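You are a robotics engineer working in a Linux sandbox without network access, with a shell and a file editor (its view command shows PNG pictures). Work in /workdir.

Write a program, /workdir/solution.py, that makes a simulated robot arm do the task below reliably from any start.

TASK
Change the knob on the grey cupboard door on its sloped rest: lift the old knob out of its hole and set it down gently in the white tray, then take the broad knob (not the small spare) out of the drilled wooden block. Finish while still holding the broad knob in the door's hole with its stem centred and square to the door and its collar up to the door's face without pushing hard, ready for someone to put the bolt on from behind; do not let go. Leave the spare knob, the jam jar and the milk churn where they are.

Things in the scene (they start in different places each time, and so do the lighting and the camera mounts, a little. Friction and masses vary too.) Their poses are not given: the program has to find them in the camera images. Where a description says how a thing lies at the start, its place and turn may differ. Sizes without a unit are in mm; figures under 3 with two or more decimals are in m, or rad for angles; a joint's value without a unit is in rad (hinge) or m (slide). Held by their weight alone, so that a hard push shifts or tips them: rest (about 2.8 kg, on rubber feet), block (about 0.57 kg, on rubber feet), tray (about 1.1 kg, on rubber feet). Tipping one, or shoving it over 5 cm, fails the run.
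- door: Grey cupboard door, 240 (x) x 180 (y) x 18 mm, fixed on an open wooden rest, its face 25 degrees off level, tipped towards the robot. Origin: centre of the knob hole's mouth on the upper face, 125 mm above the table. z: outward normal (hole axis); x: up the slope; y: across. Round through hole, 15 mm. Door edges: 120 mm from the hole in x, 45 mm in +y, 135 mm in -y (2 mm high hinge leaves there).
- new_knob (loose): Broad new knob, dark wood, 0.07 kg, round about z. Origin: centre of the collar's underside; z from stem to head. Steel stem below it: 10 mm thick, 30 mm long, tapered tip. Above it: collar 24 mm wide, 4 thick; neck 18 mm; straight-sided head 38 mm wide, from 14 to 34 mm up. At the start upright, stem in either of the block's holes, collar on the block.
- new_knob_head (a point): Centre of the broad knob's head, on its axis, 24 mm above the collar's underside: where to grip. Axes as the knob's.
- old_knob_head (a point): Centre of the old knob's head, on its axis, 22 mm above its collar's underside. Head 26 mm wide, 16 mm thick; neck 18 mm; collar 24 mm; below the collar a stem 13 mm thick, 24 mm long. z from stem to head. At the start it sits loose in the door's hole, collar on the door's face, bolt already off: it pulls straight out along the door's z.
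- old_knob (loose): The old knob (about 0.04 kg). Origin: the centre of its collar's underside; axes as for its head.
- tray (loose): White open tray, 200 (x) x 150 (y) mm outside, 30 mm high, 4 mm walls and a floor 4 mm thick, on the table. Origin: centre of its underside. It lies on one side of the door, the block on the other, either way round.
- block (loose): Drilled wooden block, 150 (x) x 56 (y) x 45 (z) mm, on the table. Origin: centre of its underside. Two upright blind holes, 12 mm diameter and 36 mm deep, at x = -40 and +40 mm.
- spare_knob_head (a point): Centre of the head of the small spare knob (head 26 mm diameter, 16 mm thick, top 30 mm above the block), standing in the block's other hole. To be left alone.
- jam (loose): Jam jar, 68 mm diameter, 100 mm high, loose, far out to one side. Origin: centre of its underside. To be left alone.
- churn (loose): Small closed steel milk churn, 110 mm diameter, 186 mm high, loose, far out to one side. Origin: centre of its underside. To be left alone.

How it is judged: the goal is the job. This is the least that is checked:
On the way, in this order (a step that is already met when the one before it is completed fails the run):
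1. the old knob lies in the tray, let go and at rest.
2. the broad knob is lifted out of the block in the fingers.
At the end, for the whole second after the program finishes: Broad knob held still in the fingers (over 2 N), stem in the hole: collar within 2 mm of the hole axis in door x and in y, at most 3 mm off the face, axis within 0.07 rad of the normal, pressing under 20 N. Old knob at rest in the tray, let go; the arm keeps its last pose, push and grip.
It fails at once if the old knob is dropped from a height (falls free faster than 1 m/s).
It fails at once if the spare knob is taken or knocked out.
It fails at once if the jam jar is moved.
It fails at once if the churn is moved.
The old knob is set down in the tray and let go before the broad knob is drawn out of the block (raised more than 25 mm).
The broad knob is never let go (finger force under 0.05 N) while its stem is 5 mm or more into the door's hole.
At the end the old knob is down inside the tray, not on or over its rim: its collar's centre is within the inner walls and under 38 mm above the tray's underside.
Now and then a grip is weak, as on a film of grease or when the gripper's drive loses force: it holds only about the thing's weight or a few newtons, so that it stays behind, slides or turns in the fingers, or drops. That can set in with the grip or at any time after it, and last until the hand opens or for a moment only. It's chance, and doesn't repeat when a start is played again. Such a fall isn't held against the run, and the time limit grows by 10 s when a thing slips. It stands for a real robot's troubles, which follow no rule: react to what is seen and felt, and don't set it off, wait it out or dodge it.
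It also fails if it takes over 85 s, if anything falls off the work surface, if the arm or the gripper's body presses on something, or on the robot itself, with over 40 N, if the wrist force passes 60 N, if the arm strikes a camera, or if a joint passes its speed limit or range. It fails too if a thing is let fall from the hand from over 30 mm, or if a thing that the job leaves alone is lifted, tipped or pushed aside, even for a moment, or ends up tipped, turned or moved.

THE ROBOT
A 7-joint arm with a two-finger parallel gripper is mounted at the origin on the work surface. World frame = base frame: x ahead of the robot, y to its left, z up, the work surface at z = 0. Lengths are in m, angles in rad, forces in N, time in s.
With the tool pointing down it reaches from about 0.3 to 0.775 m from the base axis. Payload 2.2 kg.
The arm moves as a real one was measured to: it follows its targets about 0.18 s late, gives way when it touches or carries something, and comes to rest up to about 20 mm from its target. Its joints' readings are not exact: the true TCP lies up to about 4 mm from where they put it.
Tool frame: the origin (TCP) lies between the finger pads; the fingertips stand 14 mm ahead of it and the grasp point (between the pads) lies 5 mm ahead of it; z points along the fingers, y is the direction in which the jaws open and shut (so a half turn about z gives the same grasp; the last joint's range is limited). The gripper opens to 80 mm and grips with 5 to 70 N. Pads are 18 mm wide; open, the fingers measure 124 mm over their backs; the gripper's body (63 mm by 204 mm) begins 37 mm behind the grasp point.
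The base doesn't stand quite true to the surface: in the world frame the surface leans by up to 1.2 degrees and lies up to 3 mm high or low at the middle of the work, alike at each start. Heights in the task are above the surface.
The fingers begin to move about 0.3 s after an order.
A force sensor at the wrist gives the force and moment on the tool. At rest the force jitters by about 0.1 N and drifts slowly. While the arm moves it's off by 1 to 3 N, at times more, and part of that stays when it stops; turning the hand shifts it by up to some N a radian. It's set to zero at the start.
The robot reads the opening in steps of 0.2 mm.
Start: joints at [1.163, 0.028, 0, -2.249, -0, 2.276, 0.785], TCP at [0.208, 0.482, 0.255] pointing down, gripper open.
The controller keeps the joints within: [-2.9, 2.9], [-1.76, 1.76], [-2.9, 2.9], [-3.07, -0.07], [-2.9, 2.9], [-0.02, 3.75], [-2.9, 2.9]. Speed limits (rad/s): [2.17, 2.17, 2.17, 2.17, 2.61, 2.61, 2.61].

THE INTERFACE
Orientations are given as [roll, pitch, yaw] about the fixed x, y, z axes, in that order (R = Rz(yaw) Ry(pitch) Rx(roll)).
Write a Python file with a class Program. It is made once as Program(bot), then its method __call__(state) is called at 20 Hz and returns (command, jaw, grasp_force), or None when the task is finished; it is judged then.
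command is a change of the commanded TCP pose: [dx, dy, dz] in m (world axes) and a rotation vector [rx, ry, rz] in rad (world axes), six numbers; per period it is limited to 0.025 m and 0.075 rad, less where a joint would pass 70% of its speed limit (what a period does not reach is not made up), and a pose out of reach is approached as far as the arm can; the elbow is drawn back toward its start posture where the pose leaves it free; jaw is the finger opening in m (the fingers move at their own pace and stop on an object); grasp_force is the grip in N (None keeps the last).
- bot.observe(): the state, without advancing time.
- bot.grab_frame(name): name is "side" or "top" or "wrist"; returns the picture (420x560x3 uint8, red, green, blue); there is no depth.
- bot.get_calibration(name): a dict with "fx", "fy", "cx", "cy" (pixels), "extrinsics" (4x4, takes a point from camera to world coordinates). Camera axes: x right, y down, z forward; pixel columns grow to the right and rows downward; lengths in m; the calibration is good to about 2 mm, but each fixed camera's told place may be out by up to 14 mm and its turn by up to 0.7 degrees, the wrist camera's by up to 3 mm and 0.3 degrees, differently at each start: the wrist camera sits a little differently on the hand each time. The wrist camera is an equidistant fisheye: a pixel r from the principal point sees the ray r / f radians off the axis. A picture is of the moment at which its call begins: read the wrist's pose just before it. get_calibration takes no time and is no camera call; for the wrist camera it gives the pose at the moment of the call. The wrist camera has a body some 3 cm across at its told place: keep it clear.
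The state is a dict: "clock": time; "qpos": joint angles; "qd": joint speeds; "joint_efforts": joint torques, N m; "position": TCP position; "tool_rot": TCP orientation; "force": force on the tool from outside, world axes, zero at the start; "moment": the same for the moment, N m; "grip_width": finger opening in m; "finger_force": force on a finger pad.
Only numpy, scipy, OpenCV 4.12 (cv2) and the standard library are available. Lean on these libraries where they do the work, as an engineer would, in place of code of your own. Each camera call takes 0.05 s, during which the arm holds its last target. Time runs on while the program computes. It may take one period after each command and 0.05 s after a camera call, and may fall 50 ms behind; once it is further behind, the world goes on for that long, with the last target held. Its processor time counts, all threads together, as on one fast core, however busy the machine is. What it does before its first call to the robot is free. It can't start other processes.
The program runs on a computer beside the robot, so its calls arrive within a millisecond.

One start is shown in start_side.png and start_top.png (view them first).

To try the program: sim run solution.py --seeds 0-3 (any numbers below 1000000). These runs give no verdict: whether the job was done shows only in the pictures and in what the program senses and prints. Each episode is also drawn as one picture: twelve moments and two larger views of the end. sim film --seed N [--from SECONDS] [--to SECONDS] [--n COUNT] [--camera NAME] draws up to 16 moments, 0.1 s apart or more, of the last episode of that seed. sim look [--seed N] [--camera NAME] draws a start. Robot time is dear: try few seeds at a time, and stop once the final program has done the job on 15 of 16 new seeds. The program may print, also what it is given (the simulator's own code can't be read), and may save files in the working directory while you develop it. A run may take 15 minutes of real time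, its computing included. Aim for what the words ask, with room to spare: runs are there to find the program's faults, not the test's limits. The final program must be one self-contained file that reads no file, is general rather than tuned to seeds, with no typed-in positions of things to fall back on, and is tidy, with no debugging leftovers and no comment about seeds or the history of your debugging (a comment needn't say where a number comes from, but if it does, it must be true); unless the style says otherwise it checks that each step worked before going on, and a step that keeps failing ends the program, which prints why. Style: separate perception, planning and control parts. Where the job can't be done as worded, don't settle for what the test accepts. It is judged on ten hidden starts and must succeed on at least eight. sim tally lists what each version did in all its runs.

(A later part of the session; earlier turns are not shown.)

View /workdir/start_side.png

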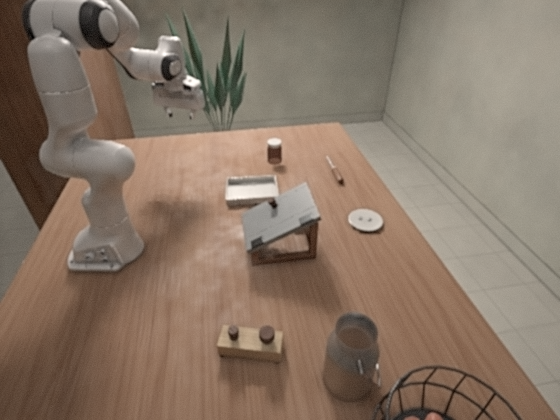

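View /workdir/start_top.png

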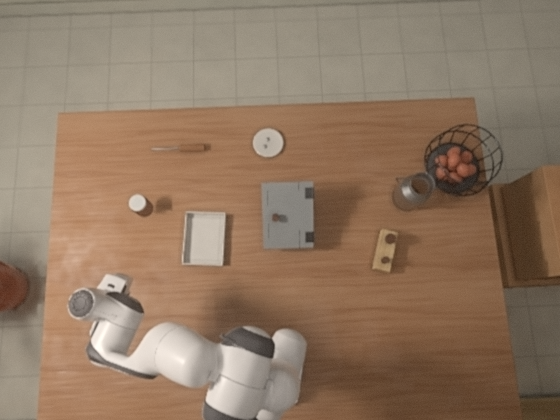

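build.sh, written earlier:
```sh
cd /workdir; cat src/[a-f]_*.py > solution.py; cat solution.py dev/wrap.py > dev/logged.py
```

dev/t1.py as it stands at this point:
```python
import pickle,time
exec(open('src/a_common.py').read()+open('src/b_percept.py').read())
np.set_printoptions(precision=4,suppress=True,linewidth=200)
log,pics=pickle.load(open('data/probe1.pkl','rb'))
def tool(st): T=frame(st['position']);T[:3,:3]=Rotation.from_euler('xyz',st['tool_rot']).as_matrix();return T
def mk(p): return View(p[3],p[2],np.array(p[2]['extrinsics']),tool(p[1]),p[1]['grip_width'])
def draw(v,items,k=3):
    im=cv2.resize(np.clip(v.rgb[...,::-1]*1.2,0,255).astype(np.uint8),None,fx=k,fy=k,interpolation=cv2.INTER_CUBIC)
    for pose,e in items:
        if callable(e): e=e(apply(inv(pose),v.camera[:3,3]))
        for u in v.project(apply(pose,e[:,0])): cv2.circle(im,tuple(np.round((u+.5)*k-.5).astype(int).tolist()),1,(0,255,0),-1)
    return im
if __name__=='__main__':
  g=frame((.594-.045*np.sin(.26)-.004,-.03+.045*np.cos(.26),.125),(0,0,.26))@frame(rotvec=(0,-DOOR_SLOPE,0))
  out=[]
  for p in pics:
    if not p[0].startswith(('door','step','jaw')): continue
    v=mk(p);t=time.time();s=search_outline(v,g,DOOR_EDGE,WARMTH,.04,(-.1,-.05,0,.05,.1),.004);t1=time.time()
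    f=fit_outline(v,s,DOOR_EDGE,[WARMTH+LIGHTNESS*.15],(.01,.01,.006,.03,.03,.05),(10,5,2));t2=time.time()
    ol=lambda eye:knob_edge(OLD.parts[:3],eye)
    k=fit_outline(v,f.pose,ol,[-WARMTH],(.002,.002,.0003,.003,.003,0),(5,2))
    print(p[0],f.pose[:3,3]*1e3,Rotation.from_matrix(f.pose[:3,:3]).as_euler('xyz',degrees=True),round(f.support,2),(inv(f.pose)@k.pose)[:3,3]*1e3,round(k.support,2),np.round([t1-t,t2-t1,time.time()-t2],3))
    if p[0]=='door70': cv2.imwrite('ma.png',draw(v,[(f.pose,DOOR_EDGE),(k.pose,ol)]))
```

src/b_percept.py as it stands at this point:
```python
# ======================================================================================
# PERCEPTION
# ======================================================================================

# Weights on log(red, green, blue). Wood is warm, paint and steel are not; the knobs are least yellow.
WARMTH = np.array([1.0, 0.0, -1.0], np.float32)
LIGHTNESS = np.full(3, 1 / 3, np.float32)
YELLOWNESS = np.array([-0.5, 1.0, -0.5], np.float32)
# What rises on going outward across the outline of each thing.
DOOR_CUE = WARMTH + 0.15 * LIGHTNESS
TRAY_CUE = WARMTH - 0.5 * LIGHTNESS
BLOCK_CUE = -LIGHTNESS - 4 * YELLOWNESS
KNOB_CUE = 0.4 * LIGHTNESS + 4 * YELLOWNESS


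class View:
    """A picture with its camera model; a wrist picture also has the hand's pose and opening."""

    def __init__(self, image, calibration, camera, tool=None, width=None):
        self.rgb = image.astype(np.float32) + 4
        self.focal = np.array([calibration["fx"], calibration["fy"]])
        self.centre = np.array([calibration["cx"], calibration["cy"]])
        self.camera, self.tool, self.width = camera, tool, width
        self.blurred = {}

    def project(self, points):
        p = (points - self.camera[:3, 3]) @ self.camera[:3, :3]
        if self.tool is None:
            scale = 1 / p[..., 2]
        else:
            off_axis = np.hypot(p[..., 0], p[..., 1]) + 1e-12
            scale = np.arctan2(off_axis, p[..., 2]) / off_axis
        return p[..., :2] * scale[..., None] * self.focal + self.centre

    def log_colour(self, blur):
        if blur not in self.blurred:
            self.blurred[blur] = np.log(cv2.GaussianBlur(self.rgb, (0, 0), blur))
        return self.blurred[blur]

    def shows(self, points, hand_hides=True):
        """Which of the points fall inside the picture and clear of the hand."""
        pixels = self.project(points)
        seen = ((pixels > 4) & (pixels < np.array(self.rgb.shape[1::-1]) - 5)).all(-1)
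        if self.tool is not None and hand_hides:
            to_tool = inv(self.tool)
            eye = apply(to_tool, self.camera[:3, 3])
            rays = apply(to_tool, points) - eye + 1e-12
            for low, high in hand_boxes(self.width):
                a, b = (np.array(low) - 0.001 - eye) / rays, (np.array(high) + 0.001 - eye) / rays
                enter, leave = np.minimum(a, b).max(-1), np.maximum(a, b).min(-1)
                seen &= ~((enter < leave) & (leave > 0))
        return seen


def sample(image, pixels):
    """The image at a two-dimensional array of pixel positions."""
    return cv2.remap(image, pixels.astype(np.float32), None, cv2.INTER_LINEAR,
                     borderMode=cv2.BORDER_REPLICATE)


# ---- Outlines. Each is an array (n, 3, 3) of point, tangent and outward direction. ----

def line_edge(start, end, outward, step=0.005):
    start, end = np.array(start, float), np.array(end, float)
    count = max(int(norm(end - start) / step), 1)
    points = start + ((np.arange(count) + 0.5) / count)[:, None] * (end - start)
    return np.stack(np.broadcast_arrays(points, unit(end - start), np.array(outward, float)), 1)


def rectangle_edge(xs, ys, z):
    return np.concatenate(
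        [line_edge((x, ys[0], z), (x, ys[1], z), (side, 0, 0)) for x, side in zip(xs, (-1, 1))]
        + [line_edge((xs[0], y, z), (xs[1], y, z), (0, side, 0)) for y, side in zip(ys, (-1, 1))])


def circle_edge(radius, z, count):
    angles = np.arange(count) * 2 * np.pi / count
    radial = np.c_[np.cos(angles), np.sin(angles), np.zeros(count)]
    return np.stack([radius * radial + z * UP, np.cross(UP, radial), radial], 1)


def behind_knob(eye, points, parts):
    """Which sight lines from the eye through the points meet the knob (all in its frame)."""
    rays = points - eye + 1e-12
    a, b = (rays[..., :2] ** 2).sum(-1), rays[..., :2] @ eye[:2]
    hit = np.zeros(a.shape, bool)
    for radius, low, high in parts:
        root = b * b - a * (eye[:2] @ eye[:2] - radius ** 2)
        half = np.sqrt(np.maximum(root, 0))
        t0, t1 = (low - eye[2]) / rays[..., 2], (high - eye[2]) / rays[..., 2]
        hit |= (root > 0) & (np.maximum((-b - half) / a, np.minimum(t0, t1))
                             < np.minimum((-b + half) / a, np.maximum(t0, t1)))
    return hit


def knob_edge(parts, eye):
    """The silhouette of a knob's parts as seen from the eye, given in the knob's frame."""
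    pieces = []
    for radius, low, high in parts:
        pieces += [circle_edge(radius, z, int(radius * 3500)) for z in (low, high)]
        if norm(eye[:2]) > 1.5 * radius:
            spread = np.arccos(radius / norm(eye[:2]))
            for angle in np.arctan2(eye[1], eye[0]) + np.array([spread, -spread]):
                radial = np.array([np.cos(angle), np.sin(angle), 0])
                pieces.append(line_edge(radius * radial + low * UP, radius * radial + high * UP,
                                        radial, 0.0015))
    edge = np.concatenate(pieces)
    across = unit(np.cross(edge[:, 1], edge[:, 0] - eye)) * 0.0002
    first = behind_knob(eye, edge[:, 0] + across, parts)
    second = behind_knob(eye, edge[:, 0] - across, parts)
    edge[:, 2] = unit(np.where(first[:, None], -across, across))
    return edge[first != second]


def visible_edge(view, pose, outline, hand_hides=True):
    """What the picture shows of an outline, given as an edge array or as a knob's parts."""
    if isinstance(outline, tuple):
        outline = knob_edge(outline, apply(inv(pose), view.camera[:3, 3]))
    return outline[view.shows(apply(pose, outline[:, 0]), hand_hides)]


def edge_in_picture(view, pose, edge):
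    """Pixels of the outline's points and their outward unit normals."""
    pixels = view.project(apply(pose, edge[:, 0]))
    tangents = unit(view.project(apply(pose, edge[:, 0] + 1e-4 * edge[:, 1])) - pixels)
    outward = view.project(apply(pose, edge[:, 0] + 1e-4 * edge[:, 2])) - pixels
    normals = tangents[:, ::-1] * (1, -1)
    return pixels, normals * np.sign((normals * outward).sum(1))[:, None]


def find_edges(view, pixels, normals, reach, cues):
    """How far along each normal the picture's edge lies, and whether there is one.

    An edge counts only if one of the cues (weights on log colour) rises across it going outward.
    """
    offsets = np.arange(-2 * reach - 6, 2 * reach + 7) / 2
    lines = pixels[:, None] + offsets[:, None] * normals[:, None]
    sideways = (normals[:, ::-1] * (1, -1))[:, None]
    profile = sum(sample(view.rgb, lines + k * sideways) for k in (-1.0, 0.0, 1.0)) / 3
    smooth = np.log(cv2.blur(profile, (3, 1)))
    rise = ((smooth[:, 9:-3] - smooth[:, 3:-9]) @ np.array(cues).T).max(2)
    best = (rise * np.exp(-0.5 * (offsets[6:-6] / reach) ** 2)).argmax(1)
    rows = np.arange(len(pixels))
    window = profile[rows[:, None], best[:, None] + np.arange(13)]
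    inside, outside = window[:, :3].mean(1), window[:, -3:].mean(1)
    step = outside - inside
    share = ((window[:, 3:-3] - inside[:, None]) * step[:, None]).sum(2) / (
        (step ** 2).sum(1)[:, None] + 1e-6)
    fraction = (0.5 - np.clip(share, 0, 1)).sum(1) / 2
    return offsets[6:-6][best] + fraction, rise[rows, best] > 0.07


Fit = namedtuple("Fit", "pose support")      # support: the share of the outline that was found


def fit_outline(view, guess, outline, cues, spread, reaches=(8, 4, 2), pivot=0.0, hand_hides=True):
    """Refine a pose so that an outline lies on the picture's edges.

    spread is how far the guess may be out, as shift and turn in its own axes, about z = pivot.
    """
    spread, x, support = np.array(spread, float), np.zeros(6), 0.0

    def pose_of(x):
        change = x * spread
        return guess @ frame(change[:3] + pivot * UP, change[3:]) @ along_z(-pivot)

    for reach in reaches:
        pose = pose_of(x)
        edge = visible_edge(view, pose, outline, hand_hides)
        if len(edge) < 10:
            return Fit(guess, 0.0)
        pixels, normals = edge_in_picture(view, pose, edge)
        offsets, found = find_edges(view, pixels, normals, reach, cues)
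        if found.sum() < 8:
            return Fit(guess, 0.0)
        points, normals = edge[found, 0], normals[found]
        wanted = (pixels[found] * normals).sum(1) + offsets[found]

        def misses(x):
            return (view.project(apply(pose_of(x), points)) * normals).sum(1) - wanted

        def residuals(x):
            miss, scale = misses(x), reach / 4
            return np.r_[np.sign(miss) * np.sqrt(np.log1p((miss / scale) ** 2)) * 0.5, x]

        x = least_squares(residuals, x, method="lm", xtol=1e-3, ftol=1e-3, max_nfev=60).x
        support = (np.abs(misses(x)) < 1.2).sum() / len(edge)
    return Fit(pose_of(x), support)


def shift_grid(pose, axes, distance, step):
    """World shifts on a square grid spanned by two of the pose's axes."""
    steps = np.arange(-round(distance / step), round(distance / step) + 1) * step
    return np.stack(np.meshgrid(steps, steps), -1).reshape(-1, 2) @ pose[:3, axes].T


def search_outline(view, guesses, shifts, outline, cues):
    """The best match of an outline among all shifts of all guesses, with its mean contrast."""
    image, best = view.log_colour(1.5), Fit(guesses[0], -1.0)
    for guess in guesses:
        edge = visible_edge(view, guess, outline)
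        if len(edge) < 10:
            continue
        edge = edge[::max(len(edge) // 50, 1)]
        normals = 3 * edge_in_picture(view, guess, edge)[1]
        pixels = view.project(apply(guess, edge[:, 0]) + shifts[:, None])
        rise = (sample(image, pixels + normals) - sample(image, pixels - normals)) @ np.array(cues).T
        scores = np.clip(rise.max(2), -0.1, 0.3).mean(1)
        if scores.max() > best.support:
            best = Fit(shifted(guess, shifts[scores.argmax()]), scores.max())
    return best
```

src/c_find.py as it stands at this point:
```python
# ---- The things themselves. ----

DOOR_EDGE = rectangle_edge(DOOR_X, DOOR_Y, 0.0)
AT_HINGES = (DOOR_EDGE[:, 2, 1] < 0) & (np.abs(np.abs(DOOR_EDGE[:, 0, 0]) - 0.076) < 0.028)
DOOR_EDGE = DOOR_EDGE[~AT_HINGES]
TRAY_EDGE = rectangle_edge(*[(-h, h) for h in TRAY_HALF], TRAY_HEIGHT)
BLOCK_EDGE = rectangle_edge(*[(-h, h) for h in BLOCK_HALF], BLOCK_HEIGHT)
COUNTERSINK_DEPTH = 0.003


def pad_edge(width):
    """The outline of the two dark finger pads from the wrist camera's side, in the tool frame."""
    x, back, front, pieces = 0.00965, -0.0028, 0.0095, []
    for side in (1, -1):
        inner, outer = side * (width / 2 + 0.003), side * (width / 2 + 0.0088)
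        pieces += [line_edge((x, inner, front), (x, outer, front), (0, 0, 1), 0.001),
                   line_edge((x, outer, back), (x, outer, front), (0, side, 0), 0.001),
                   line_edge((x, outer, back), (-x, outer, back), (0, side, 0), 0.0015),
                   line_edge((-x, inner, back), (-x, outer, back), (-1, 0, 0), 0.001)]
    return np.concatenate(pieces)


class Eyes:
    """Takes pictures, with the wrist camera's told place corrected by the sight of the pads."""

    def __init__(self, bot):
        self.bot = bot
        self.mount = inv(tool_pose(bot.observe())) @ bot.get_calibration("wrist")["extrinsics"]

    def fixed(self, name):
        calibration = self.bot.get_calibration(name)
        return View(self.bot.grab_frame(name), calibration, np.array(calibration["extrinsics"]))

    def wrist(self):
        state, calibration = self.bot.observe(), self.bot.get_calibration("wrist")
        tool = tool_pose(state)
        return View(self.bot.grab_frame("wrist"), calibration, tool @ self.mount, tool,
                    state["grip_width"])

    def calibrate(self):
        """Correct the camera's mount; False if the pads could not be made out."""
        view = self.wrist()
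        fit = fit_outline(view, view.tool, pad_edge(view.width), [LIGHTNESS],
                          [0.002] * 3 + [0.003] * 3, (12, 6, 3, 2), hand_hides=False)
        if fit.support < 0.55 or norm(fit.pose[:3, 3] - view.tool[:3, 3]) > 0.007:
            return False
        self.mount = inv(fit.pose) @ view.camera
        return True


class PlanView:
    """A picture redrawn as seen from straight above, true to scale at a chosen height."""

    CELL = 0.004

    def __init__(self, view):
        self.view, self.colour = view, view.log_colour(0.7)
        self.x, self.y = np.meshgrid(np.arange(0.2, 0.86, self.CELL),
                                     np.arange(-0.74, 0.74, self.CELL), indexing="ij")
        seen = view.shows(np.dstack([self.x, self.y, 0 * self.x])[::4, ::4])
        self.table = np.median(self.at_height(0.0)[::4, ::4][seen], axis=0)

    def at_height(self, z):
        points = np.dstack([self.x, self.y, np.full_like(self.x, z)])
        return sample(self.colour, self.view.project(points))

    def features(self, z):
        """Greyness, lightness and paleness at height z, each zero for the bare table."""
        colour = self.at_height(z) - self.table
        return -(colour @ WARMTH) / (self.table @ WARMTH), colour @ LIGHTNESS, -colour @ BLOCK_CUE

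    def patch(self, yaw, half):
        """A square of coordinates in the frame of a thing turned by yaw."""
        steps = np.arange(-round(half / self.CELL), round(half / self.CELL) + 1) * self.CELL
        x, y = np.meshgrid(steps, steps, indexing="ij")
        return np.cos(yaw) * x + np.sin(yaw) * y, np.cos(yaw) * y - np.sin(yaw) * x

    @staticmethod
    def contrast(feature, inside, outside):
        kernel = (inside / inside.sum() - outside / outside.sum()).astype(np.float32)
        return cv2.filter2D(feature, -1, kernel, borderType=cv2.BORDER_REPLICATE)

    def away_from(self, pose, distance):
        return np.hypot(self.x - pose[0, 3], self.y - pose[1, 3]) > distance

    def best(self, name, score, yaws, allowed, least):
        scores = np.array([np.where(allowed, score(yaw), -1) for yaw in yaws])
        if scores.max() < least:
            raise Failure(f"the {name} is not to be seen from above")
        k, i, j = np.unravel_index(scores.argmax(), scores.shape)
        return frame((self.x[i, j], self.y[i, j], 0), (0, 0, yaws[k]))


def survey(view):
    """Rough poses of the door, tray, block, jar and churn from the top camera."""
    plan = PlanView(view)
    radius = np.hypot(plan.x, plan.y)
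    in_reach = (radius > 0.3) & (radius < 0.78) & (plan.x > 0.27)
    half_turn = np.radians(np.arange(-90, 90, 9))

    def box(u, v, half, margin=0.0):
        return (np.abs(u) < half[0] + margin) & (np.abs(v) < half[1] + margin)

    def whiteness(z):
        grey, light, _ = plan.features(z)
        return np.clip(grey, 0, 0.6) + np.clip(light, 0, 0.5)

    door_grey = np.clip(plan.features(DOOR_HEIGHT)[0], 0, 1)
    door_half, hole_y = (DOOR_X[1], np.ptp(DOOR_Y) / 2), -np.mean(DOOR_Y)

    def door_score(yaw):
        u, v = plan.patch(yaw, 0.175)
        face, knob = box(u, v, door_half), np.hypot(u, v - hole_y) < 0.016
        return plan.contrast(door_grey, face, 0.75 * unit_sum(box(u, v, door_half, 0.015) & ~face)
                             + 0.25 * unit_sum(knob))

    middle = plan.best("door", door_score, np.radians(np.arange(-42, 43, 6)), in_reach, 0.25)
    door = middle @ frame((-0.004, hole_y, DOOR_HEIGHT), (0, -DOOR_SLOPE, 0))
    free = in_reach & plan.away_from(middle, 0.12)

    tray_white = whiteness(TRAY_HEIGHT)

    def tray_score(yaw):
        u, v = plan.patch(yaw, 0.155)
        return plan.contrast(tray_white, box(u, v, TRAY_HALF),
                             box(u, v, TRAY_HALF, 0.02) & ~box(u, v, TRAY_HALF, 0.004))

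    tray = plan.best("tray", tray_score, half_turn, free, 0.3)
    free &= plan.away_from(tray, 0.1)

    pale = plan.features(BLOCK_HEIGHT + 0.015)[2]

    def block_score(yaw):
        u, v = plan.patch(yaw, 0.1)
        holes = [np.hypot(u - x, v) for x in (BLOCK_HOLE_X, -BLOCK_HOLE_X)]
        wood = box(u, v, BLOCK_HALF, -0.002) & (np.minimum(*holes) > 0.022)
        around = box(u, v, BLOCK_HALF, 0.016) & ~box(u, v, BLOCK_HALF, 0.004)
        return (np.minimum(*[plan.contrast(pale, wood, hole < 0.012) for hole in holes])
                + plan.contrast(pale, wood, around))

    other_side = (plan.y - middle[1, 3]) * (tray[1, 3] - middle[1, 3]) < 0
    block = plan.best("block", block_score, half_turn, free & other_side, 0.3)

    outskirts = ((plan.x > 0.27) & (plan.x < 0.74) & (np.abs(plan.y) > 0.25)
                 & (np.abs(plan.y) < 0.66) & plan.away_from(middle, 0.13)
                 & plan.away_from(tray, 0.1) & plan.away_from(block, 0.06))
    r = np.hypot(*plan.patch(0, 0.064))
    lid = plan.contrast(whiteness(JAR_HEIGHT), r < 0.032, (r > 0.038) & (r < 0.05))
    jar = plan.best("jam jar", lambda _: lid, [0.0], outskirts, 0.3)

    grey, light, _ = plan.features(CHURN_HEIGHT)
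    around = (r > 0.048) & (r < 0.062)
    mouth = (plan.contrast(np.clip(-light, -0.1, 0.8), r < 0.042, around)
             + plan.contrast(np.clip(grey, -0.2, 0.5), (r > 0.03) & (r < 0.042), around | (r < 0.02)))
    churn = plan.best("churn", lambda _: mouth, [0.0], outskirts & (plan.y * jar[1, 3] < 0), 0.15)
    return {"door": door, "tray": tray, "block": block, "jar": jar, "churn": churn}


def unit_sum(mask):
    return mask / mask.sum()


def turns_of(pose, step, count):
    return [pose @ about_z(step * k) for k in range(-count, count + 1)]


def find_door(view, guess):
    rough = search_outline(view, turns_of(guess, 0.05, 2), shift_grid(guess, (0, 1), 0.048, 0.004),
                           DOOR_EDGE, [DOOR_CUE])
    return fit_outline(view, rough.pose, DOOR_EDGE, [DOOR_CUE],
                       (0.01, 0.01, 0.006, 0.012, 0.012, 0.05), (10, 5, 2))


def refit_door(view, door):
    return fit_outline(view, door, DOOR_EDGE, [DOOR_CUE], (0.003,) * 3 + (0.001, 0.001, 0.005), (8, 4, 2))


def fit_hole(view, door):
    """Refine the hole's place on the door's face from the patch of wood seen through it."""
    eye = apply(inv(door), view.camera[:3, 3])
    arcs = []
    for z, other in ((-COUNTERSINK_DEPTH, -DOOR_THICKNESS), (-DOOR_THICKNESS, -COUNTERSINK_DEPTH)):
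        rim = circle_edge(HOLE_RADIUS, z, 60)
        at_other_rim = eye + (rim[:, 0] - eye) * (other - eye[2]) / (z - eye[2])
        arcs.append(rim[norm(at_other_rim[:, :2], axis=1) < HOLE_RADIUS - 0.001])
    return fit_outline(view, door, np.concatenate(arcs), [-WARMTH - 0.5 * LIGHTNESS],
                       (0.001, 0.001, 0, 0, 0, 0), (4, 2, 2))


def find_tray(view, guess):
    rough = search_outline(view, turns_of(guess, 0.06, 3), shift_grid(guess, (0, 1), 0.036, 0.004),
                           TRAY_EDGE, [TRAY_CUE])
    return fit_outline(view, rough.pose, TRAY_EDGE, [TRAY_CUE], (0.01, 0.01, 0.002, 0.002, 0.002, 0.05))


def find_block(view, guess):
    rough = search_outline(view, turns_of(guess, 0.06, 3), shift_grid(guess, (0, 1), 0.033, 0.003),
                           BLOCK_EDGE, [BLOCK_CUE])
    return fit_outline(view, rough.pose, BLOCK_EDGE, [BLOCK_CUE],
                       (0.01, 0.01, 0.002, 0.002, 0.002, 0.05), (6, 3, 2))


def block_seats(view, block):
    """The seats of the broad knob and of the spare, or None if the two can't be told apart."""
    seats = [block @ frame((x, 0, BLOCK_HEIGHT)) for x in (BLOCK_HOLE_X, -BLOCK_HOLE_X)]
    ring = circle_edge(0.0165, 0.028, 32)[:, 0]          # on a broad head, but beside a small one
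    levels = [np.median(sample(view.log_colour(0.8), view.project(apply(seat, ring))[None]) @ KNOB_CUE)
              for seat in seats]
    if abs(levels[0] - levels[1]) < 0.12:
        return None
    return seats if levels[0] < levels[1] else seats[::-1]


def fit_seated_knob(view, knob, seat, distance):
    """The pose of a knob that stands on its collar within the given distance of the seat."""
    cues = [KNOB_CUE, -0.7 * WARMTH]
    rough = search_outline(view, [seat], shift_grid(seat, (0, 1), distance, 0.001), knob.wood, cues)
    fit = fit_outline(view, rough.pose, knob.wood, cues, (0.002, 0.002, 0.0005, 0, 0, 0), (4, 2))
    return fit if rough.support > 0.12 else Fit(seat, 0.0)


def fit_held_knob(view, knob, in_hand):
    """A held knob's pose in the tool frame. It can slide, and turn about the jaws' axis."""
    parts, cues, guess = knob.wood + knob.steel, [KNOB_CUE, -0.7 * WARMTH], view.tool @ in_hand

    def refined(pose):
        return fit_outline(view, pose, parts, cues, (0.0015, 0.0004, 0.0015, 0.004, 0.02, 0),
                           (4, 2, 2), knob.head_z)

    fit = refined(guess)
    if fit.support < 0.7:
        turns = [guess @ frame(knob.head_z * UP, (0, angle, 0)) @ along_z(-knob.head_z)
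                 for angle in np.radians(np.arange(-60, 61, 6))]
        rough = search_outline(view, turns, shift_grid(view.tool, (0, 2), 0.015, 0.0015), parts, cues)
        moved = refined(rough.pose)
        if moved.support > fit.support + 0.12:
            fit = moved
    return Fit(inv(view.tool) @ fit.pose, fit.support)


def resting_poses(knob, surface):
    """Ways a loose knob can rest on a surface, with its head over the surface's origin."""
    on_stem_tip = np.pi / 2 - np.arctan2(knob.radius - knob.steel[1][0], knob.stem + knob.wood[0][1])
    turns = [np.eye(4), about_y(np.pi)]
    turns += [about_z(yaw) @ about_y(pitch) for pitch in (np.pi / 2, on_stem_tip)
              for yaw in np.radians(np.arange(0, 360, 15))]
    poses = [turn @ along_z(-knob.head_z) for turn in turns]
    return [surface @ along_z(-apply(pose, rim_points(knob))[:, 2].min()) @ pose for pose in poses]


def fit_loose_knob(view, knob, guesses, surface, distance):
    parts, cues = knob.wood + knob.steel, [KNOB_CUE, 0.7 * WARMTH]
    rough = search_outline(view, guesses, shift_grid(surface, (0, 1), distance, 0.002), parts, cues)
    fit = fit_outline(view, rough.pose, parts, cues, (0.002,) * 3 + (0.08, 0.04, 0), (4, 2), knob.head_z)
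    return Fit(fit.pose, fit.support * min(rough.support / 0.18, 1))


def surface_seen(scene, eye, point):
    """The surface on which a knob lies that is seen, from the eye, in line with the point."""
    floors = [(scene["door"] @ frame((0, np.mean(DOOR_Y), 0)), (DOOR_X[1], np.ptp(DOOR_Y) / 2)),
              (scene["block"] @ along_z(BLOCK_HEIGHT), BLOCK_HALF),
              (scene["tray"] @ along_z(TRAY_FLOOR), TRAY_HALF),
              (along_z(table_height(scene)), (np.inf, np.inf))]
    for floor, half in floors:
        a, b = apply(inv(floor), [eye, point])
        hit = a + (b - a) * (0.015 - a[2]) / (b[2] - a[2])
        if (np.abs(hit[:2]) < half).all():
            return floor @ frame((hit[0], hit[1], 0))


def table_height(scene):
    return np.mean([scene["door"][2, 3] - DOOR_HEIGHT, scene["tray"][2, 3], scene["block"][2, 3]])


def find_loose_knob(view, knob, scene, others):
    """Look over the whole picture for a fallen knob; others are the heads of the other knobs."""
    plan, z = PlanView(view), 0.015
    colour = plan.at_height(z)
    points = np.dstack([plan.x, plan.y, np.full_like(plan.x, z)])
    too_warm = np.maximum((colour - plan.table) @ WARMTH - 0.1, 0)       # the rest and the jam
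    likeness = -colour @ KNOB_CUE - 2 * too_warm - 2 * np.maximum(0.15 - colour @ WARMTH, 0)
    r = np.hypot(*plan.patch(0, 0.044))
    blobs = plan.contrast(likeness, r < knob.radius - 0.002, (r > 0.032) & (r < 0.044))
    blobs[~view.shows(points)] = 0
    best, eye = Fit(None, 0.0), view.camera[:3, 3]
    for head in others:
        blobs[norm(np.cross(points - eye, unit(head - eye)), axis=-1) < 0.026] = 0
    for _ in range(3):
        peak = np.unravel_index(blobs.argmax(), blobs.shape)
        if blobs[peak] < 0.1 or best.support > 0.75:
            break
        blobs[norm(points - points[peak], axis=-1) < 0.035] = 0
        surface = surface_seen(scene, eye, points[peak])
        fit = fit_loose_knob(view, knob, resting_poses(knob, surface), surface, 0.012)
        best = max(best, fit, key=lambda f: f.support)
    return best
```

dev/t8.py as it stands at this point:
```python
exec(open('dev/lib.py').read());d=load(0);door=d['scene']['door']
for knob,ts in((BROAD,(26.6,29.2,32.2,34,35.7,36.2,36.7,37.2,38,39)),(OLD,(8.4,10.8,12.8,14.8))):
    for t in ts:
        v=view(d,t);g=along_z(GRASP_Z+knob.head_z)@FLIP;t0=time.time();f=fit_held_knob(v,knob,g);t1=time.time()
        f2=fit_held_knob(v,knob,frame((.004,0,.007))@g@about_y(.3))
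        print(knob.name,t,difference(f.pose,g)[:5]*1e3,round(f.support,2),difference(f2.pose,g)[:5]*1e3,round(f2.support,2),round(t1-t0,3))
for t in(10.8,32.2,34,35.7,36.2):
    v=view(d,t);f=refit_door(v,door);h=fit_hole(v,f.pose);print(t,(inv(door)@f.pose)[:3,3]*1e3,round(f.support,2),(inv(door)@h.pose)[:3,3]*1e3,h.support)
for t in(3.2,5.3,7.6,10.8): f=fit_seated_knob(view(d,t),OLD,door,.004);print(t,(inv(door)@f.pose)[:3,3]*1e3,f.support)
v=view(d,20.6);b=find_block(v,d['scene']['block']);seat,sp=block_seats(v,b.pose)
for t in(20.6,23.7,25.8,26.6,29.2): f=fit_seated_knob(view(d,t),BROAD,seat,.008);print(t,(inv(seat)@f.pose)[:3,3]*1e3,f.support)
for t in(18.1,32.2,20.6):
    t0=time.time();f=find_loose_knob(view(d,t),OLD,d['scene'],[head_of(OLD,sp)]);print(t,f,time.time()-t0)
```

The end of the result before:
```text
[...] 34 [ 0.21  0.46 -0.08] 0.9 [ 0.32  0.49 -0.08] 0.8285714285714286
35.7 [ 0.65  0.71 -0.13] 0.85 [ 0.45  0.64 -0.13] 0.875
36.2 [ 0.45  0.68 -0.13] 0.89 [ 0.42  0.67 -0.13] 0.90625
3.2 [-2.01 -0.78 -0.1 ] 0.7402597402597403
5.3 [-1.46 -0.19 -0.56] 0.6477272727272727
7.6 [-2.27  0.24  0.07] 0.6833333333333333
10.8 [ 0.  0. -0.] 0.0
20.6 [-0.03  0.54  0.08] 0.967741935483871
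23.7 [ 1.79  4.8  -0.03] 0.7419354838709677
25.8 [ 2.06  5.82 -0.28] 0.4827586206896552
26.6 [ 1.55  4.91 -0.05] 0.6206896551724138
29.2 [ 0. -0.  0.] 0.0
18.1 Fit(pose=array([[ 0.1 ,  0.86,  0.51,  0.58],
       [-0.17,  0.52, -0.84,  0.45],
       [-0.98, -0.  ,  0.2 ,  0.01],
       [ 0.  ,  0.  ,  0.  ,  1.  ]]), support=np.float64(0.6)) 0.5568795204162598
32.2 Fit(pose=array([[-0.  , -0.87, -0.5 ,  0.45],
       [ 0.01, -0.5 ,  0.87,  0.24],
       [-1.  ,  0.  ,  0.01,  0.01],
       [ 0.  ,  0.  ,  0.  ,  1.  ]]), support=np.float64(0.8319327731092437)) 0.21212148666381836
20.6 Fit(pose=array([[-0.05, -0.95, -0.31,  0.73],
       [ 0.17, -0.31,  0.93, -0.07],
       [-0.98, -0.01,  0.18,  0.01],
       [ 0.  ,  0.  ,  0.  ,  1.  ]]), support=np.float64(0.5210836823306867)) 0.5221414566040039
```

```bash
cd /workdir; python3 - <<'E'
s=open('src/b_percept.py').read()
s=s.replace("def search_outline(view, guesses, shifts, outline, cues):","def search_outline(view, guesses, shifts, outline, cues, hand_hides=True):")
s=s.replace("edge = visible_edge(view, guess, outline)\n","edge = visible_edge(view, guess, outline, hand_hides)\n")
open('src/b_percept.py','w').write(s)
s=open('src/c_find.py').read()
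a=s.index("def fit_held_knob"); b=s.index("def resting_poses")
s=s[:a]+'''def match_held_knob(view, knob, in_hand, distance, turn):
    """A held knob's rough pose in the tool frame. It can slide, and turn about the jaws' axis."""
    turns = [view.tool @ in_hand @ frame(knob.head_z * UP, (0, angle, 0)) @ along_z(-knob.head_z)
             for angle in np.arange(-turn, turn + 0.01, 0.1)]
    fit = search_outline(view, turns, shift_grid(view.tool, (0, 2), distance, 0.001 + distance / 20),
                         knob.wood, [HELD_CUE], hand_hides=False)
    return Fit(inv(view.tool) @ fit.pose, fit.support)


def fit_held_knob(view, knob, in_hand):
    fit = fit_outline(view, view.tool @ in_hand, knob.wood + knob.steel, [KNOB_CUE, -0.7 * WARMTH],
                      (0.0015, 0.0004, 0.0015, 0.004, 0.03, 0), (4, 3, 2), knob.head_z)
    return Fit(inv(view.tool) @ fit.pose, fit.support)


'''+s[b:]
s=s.replace("COUNTERSINK_DEPTH = 0.003","COUNTERSINK_DEPTH = 0.003\nHELD_CUE = 4 * YELLOWNESS")
open('src/c_find.py','w').write(s)
E
sh build.sh; cat > dev/t8.py <<'E'
exec(open('dev/lib.py').read());d=load(0);door=d['scene']['door'];out=[]
def hd(k,p,g): x=difference(p@along_z(k.head_z),g@along_z(k.head_z))*1e3;return x[:5]
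for knob,ts in((BROAD,(26.6,29.2,32.2,34,35.7,36.2,36.7,37.2,38,39)),(OLD,(8.4,10.8,12.8,14.8))):
    for t in ts:
        v=view(d,t);g=along_z(GRASP_Z+knob.head_z)@FLIP;t0=time.time();m=match_held_knob(v,knob,g,.015,1.0);t1=time.time()
        m0=match_held_knob(v,knob,g,.002,0)
        f=fit_held_knob(v,knob,m.pose);f2=fit_held_knob(v,knob,m0.pose)
        print(knob.name,t,hd(knob,m.pose,g)[::2].round(1),round(m.support,2),round(m0.support,2),hd(knob,f.pose,g).round(1),round(f.support,2),hd(knob,f2.pose,g).round(1),round(f2.support,2),round(t1-t0,3))
        if t in(26.6,29.2,32.2,35.7,39,10.8):
            p=v.tool@f2.pose;e=visible_edge(v,p,knob.wood+knob.steel);pix,n=edge_in_picture(v,p,e);o,ok=find_edges(v,pix,n,3,[KNOB_CUE,-.7*WARMTH]);im=draw(v,[(p,e)],4,None,1.7)
            for u in (pix+n*o[:,None])[ok]: cv2.circle(im,tuple(np.round((u+.5)*4-.5).astype(int).tolist()),1,(255,0,0),-1)
            out.append(im[920:1640,820:1420])
cv2.imwrite('ma.png',np.vstack([np.hstack(out[:3]),np.hstack(out[3:])]))
E
python3 dev/t8.py
```

View /workdir/ma.png

```text
broad knob 26.6 [   0.    -1.8 -100. ] 0.1 0.1 [  0.3   0.3  -1.4   0.1 -71.5] 0.31 [-0.   0.3 -2.4 -0.5 -6. ] 0.33 0.055
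broad knob 29.2 [  -0.    0. -600.] 0.09 0.08 [   0.4   -0.1    0.4   -0.  -592.3] 0.48 [-1.6  0.4 -0.9 -1.5  1.8] 0.88 0.053
broad knob 32.2 [  -0.    -1.7 -100. ] 0.08 0.08 [ -0.4  -0.2  -2.   -0.6 -84.7] 0.55 [-0.7  0.3 -2.9 -0.4 -5. ] 0.51 0.054
broad knob 34 [   1.8   -3.5 -100. ] 0.08 0.08 [  0.8  -0.1  -4.2  -0.6 -89.6] 0.49 [-1.2  0.2 -2.4 -0.4 -6.1] 0.51 0.051
broad knob 35.7 [   1.7   -3.5 -100. ] 0.08 0.07 [  0.9  -0.1  -4.1   0.9 -87.3] 0.49 [-1.1  0.2 -2.4  0.9  0.9] 0.47 0.051
broad knob 36.2 [   1.8   -3.5 -100. ] 0.08 0.08 [  0.8  -0.1  -4.    0.3 -88.7] 0.47 [-0.8  0.1 -2.2  0.4 -3.4] 0.45 0.058
broad knob 36.7 [   1.8   -1.8 -600. ] 0.08 0.08 [   1.9   -0.1   -1.4    0.1 -586.7] 0.73 [-1.   0.4 -2.7 -0.7  6.2] 0.45 0.063
broad knob 37.2 [   3.5   -3.5 -500. ] 0.08 0.07 [   3.1   -0.1   -3.9    0.2 -502.1] 0.9 [ -0.6   0.1  -2.9   0.5 -29.5] 0.43 0.063
broad knob 38 [   1.7   -3.5 -100. ] 0.08 0.08 [   0.9   -0.1   -4.1   -0.1 -102.5] 0.27 [-1.2  0.4 -2.3  0.1 -0.6] 0.31 0.061
broad knob 39 [   1.8   -3.5 -100. ] 0.08 0.08 [  1.   -0.1  -3.9   0.  -90.5] 0.4 [ -1.    0.3  -2.1  -0.4 -21.5] 0.27 0.063
old knob 8.4 [  0.  -0. 100.] 0.1 0.1 [-0.4 -0.1 -0.1  0.3 87. ] 0.34 [  1.8  -0.1  -1.2   0.5 -11.8] 0.4 0.062
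old knob 10.8 [ 1.8 -1.8  0. ] 0.1 0.1 [ 1.1 -0.1 -3.5 -0.2  9.3] 0.54 [ 0.8 -0.1 -3.  -0.2 11.8] 0.53 0.055
old knob 12.8 [-0.  0.  0.] 0.12 0.12 [  1.8  -0.1  -0.3   1.5 -22.8] 0.92 [  2.2  -0.1  -1.1   1.4 -20.3] 0.91 0.053
old knob 14.8 [-0.  0.  0.] 0.14 0.14 [  1.6  -0.1  -0.5   1.4 -13.3] 0.92 [  1.6  -0.1  -0.5   1.4 -13.3] 0.92 0.054
```

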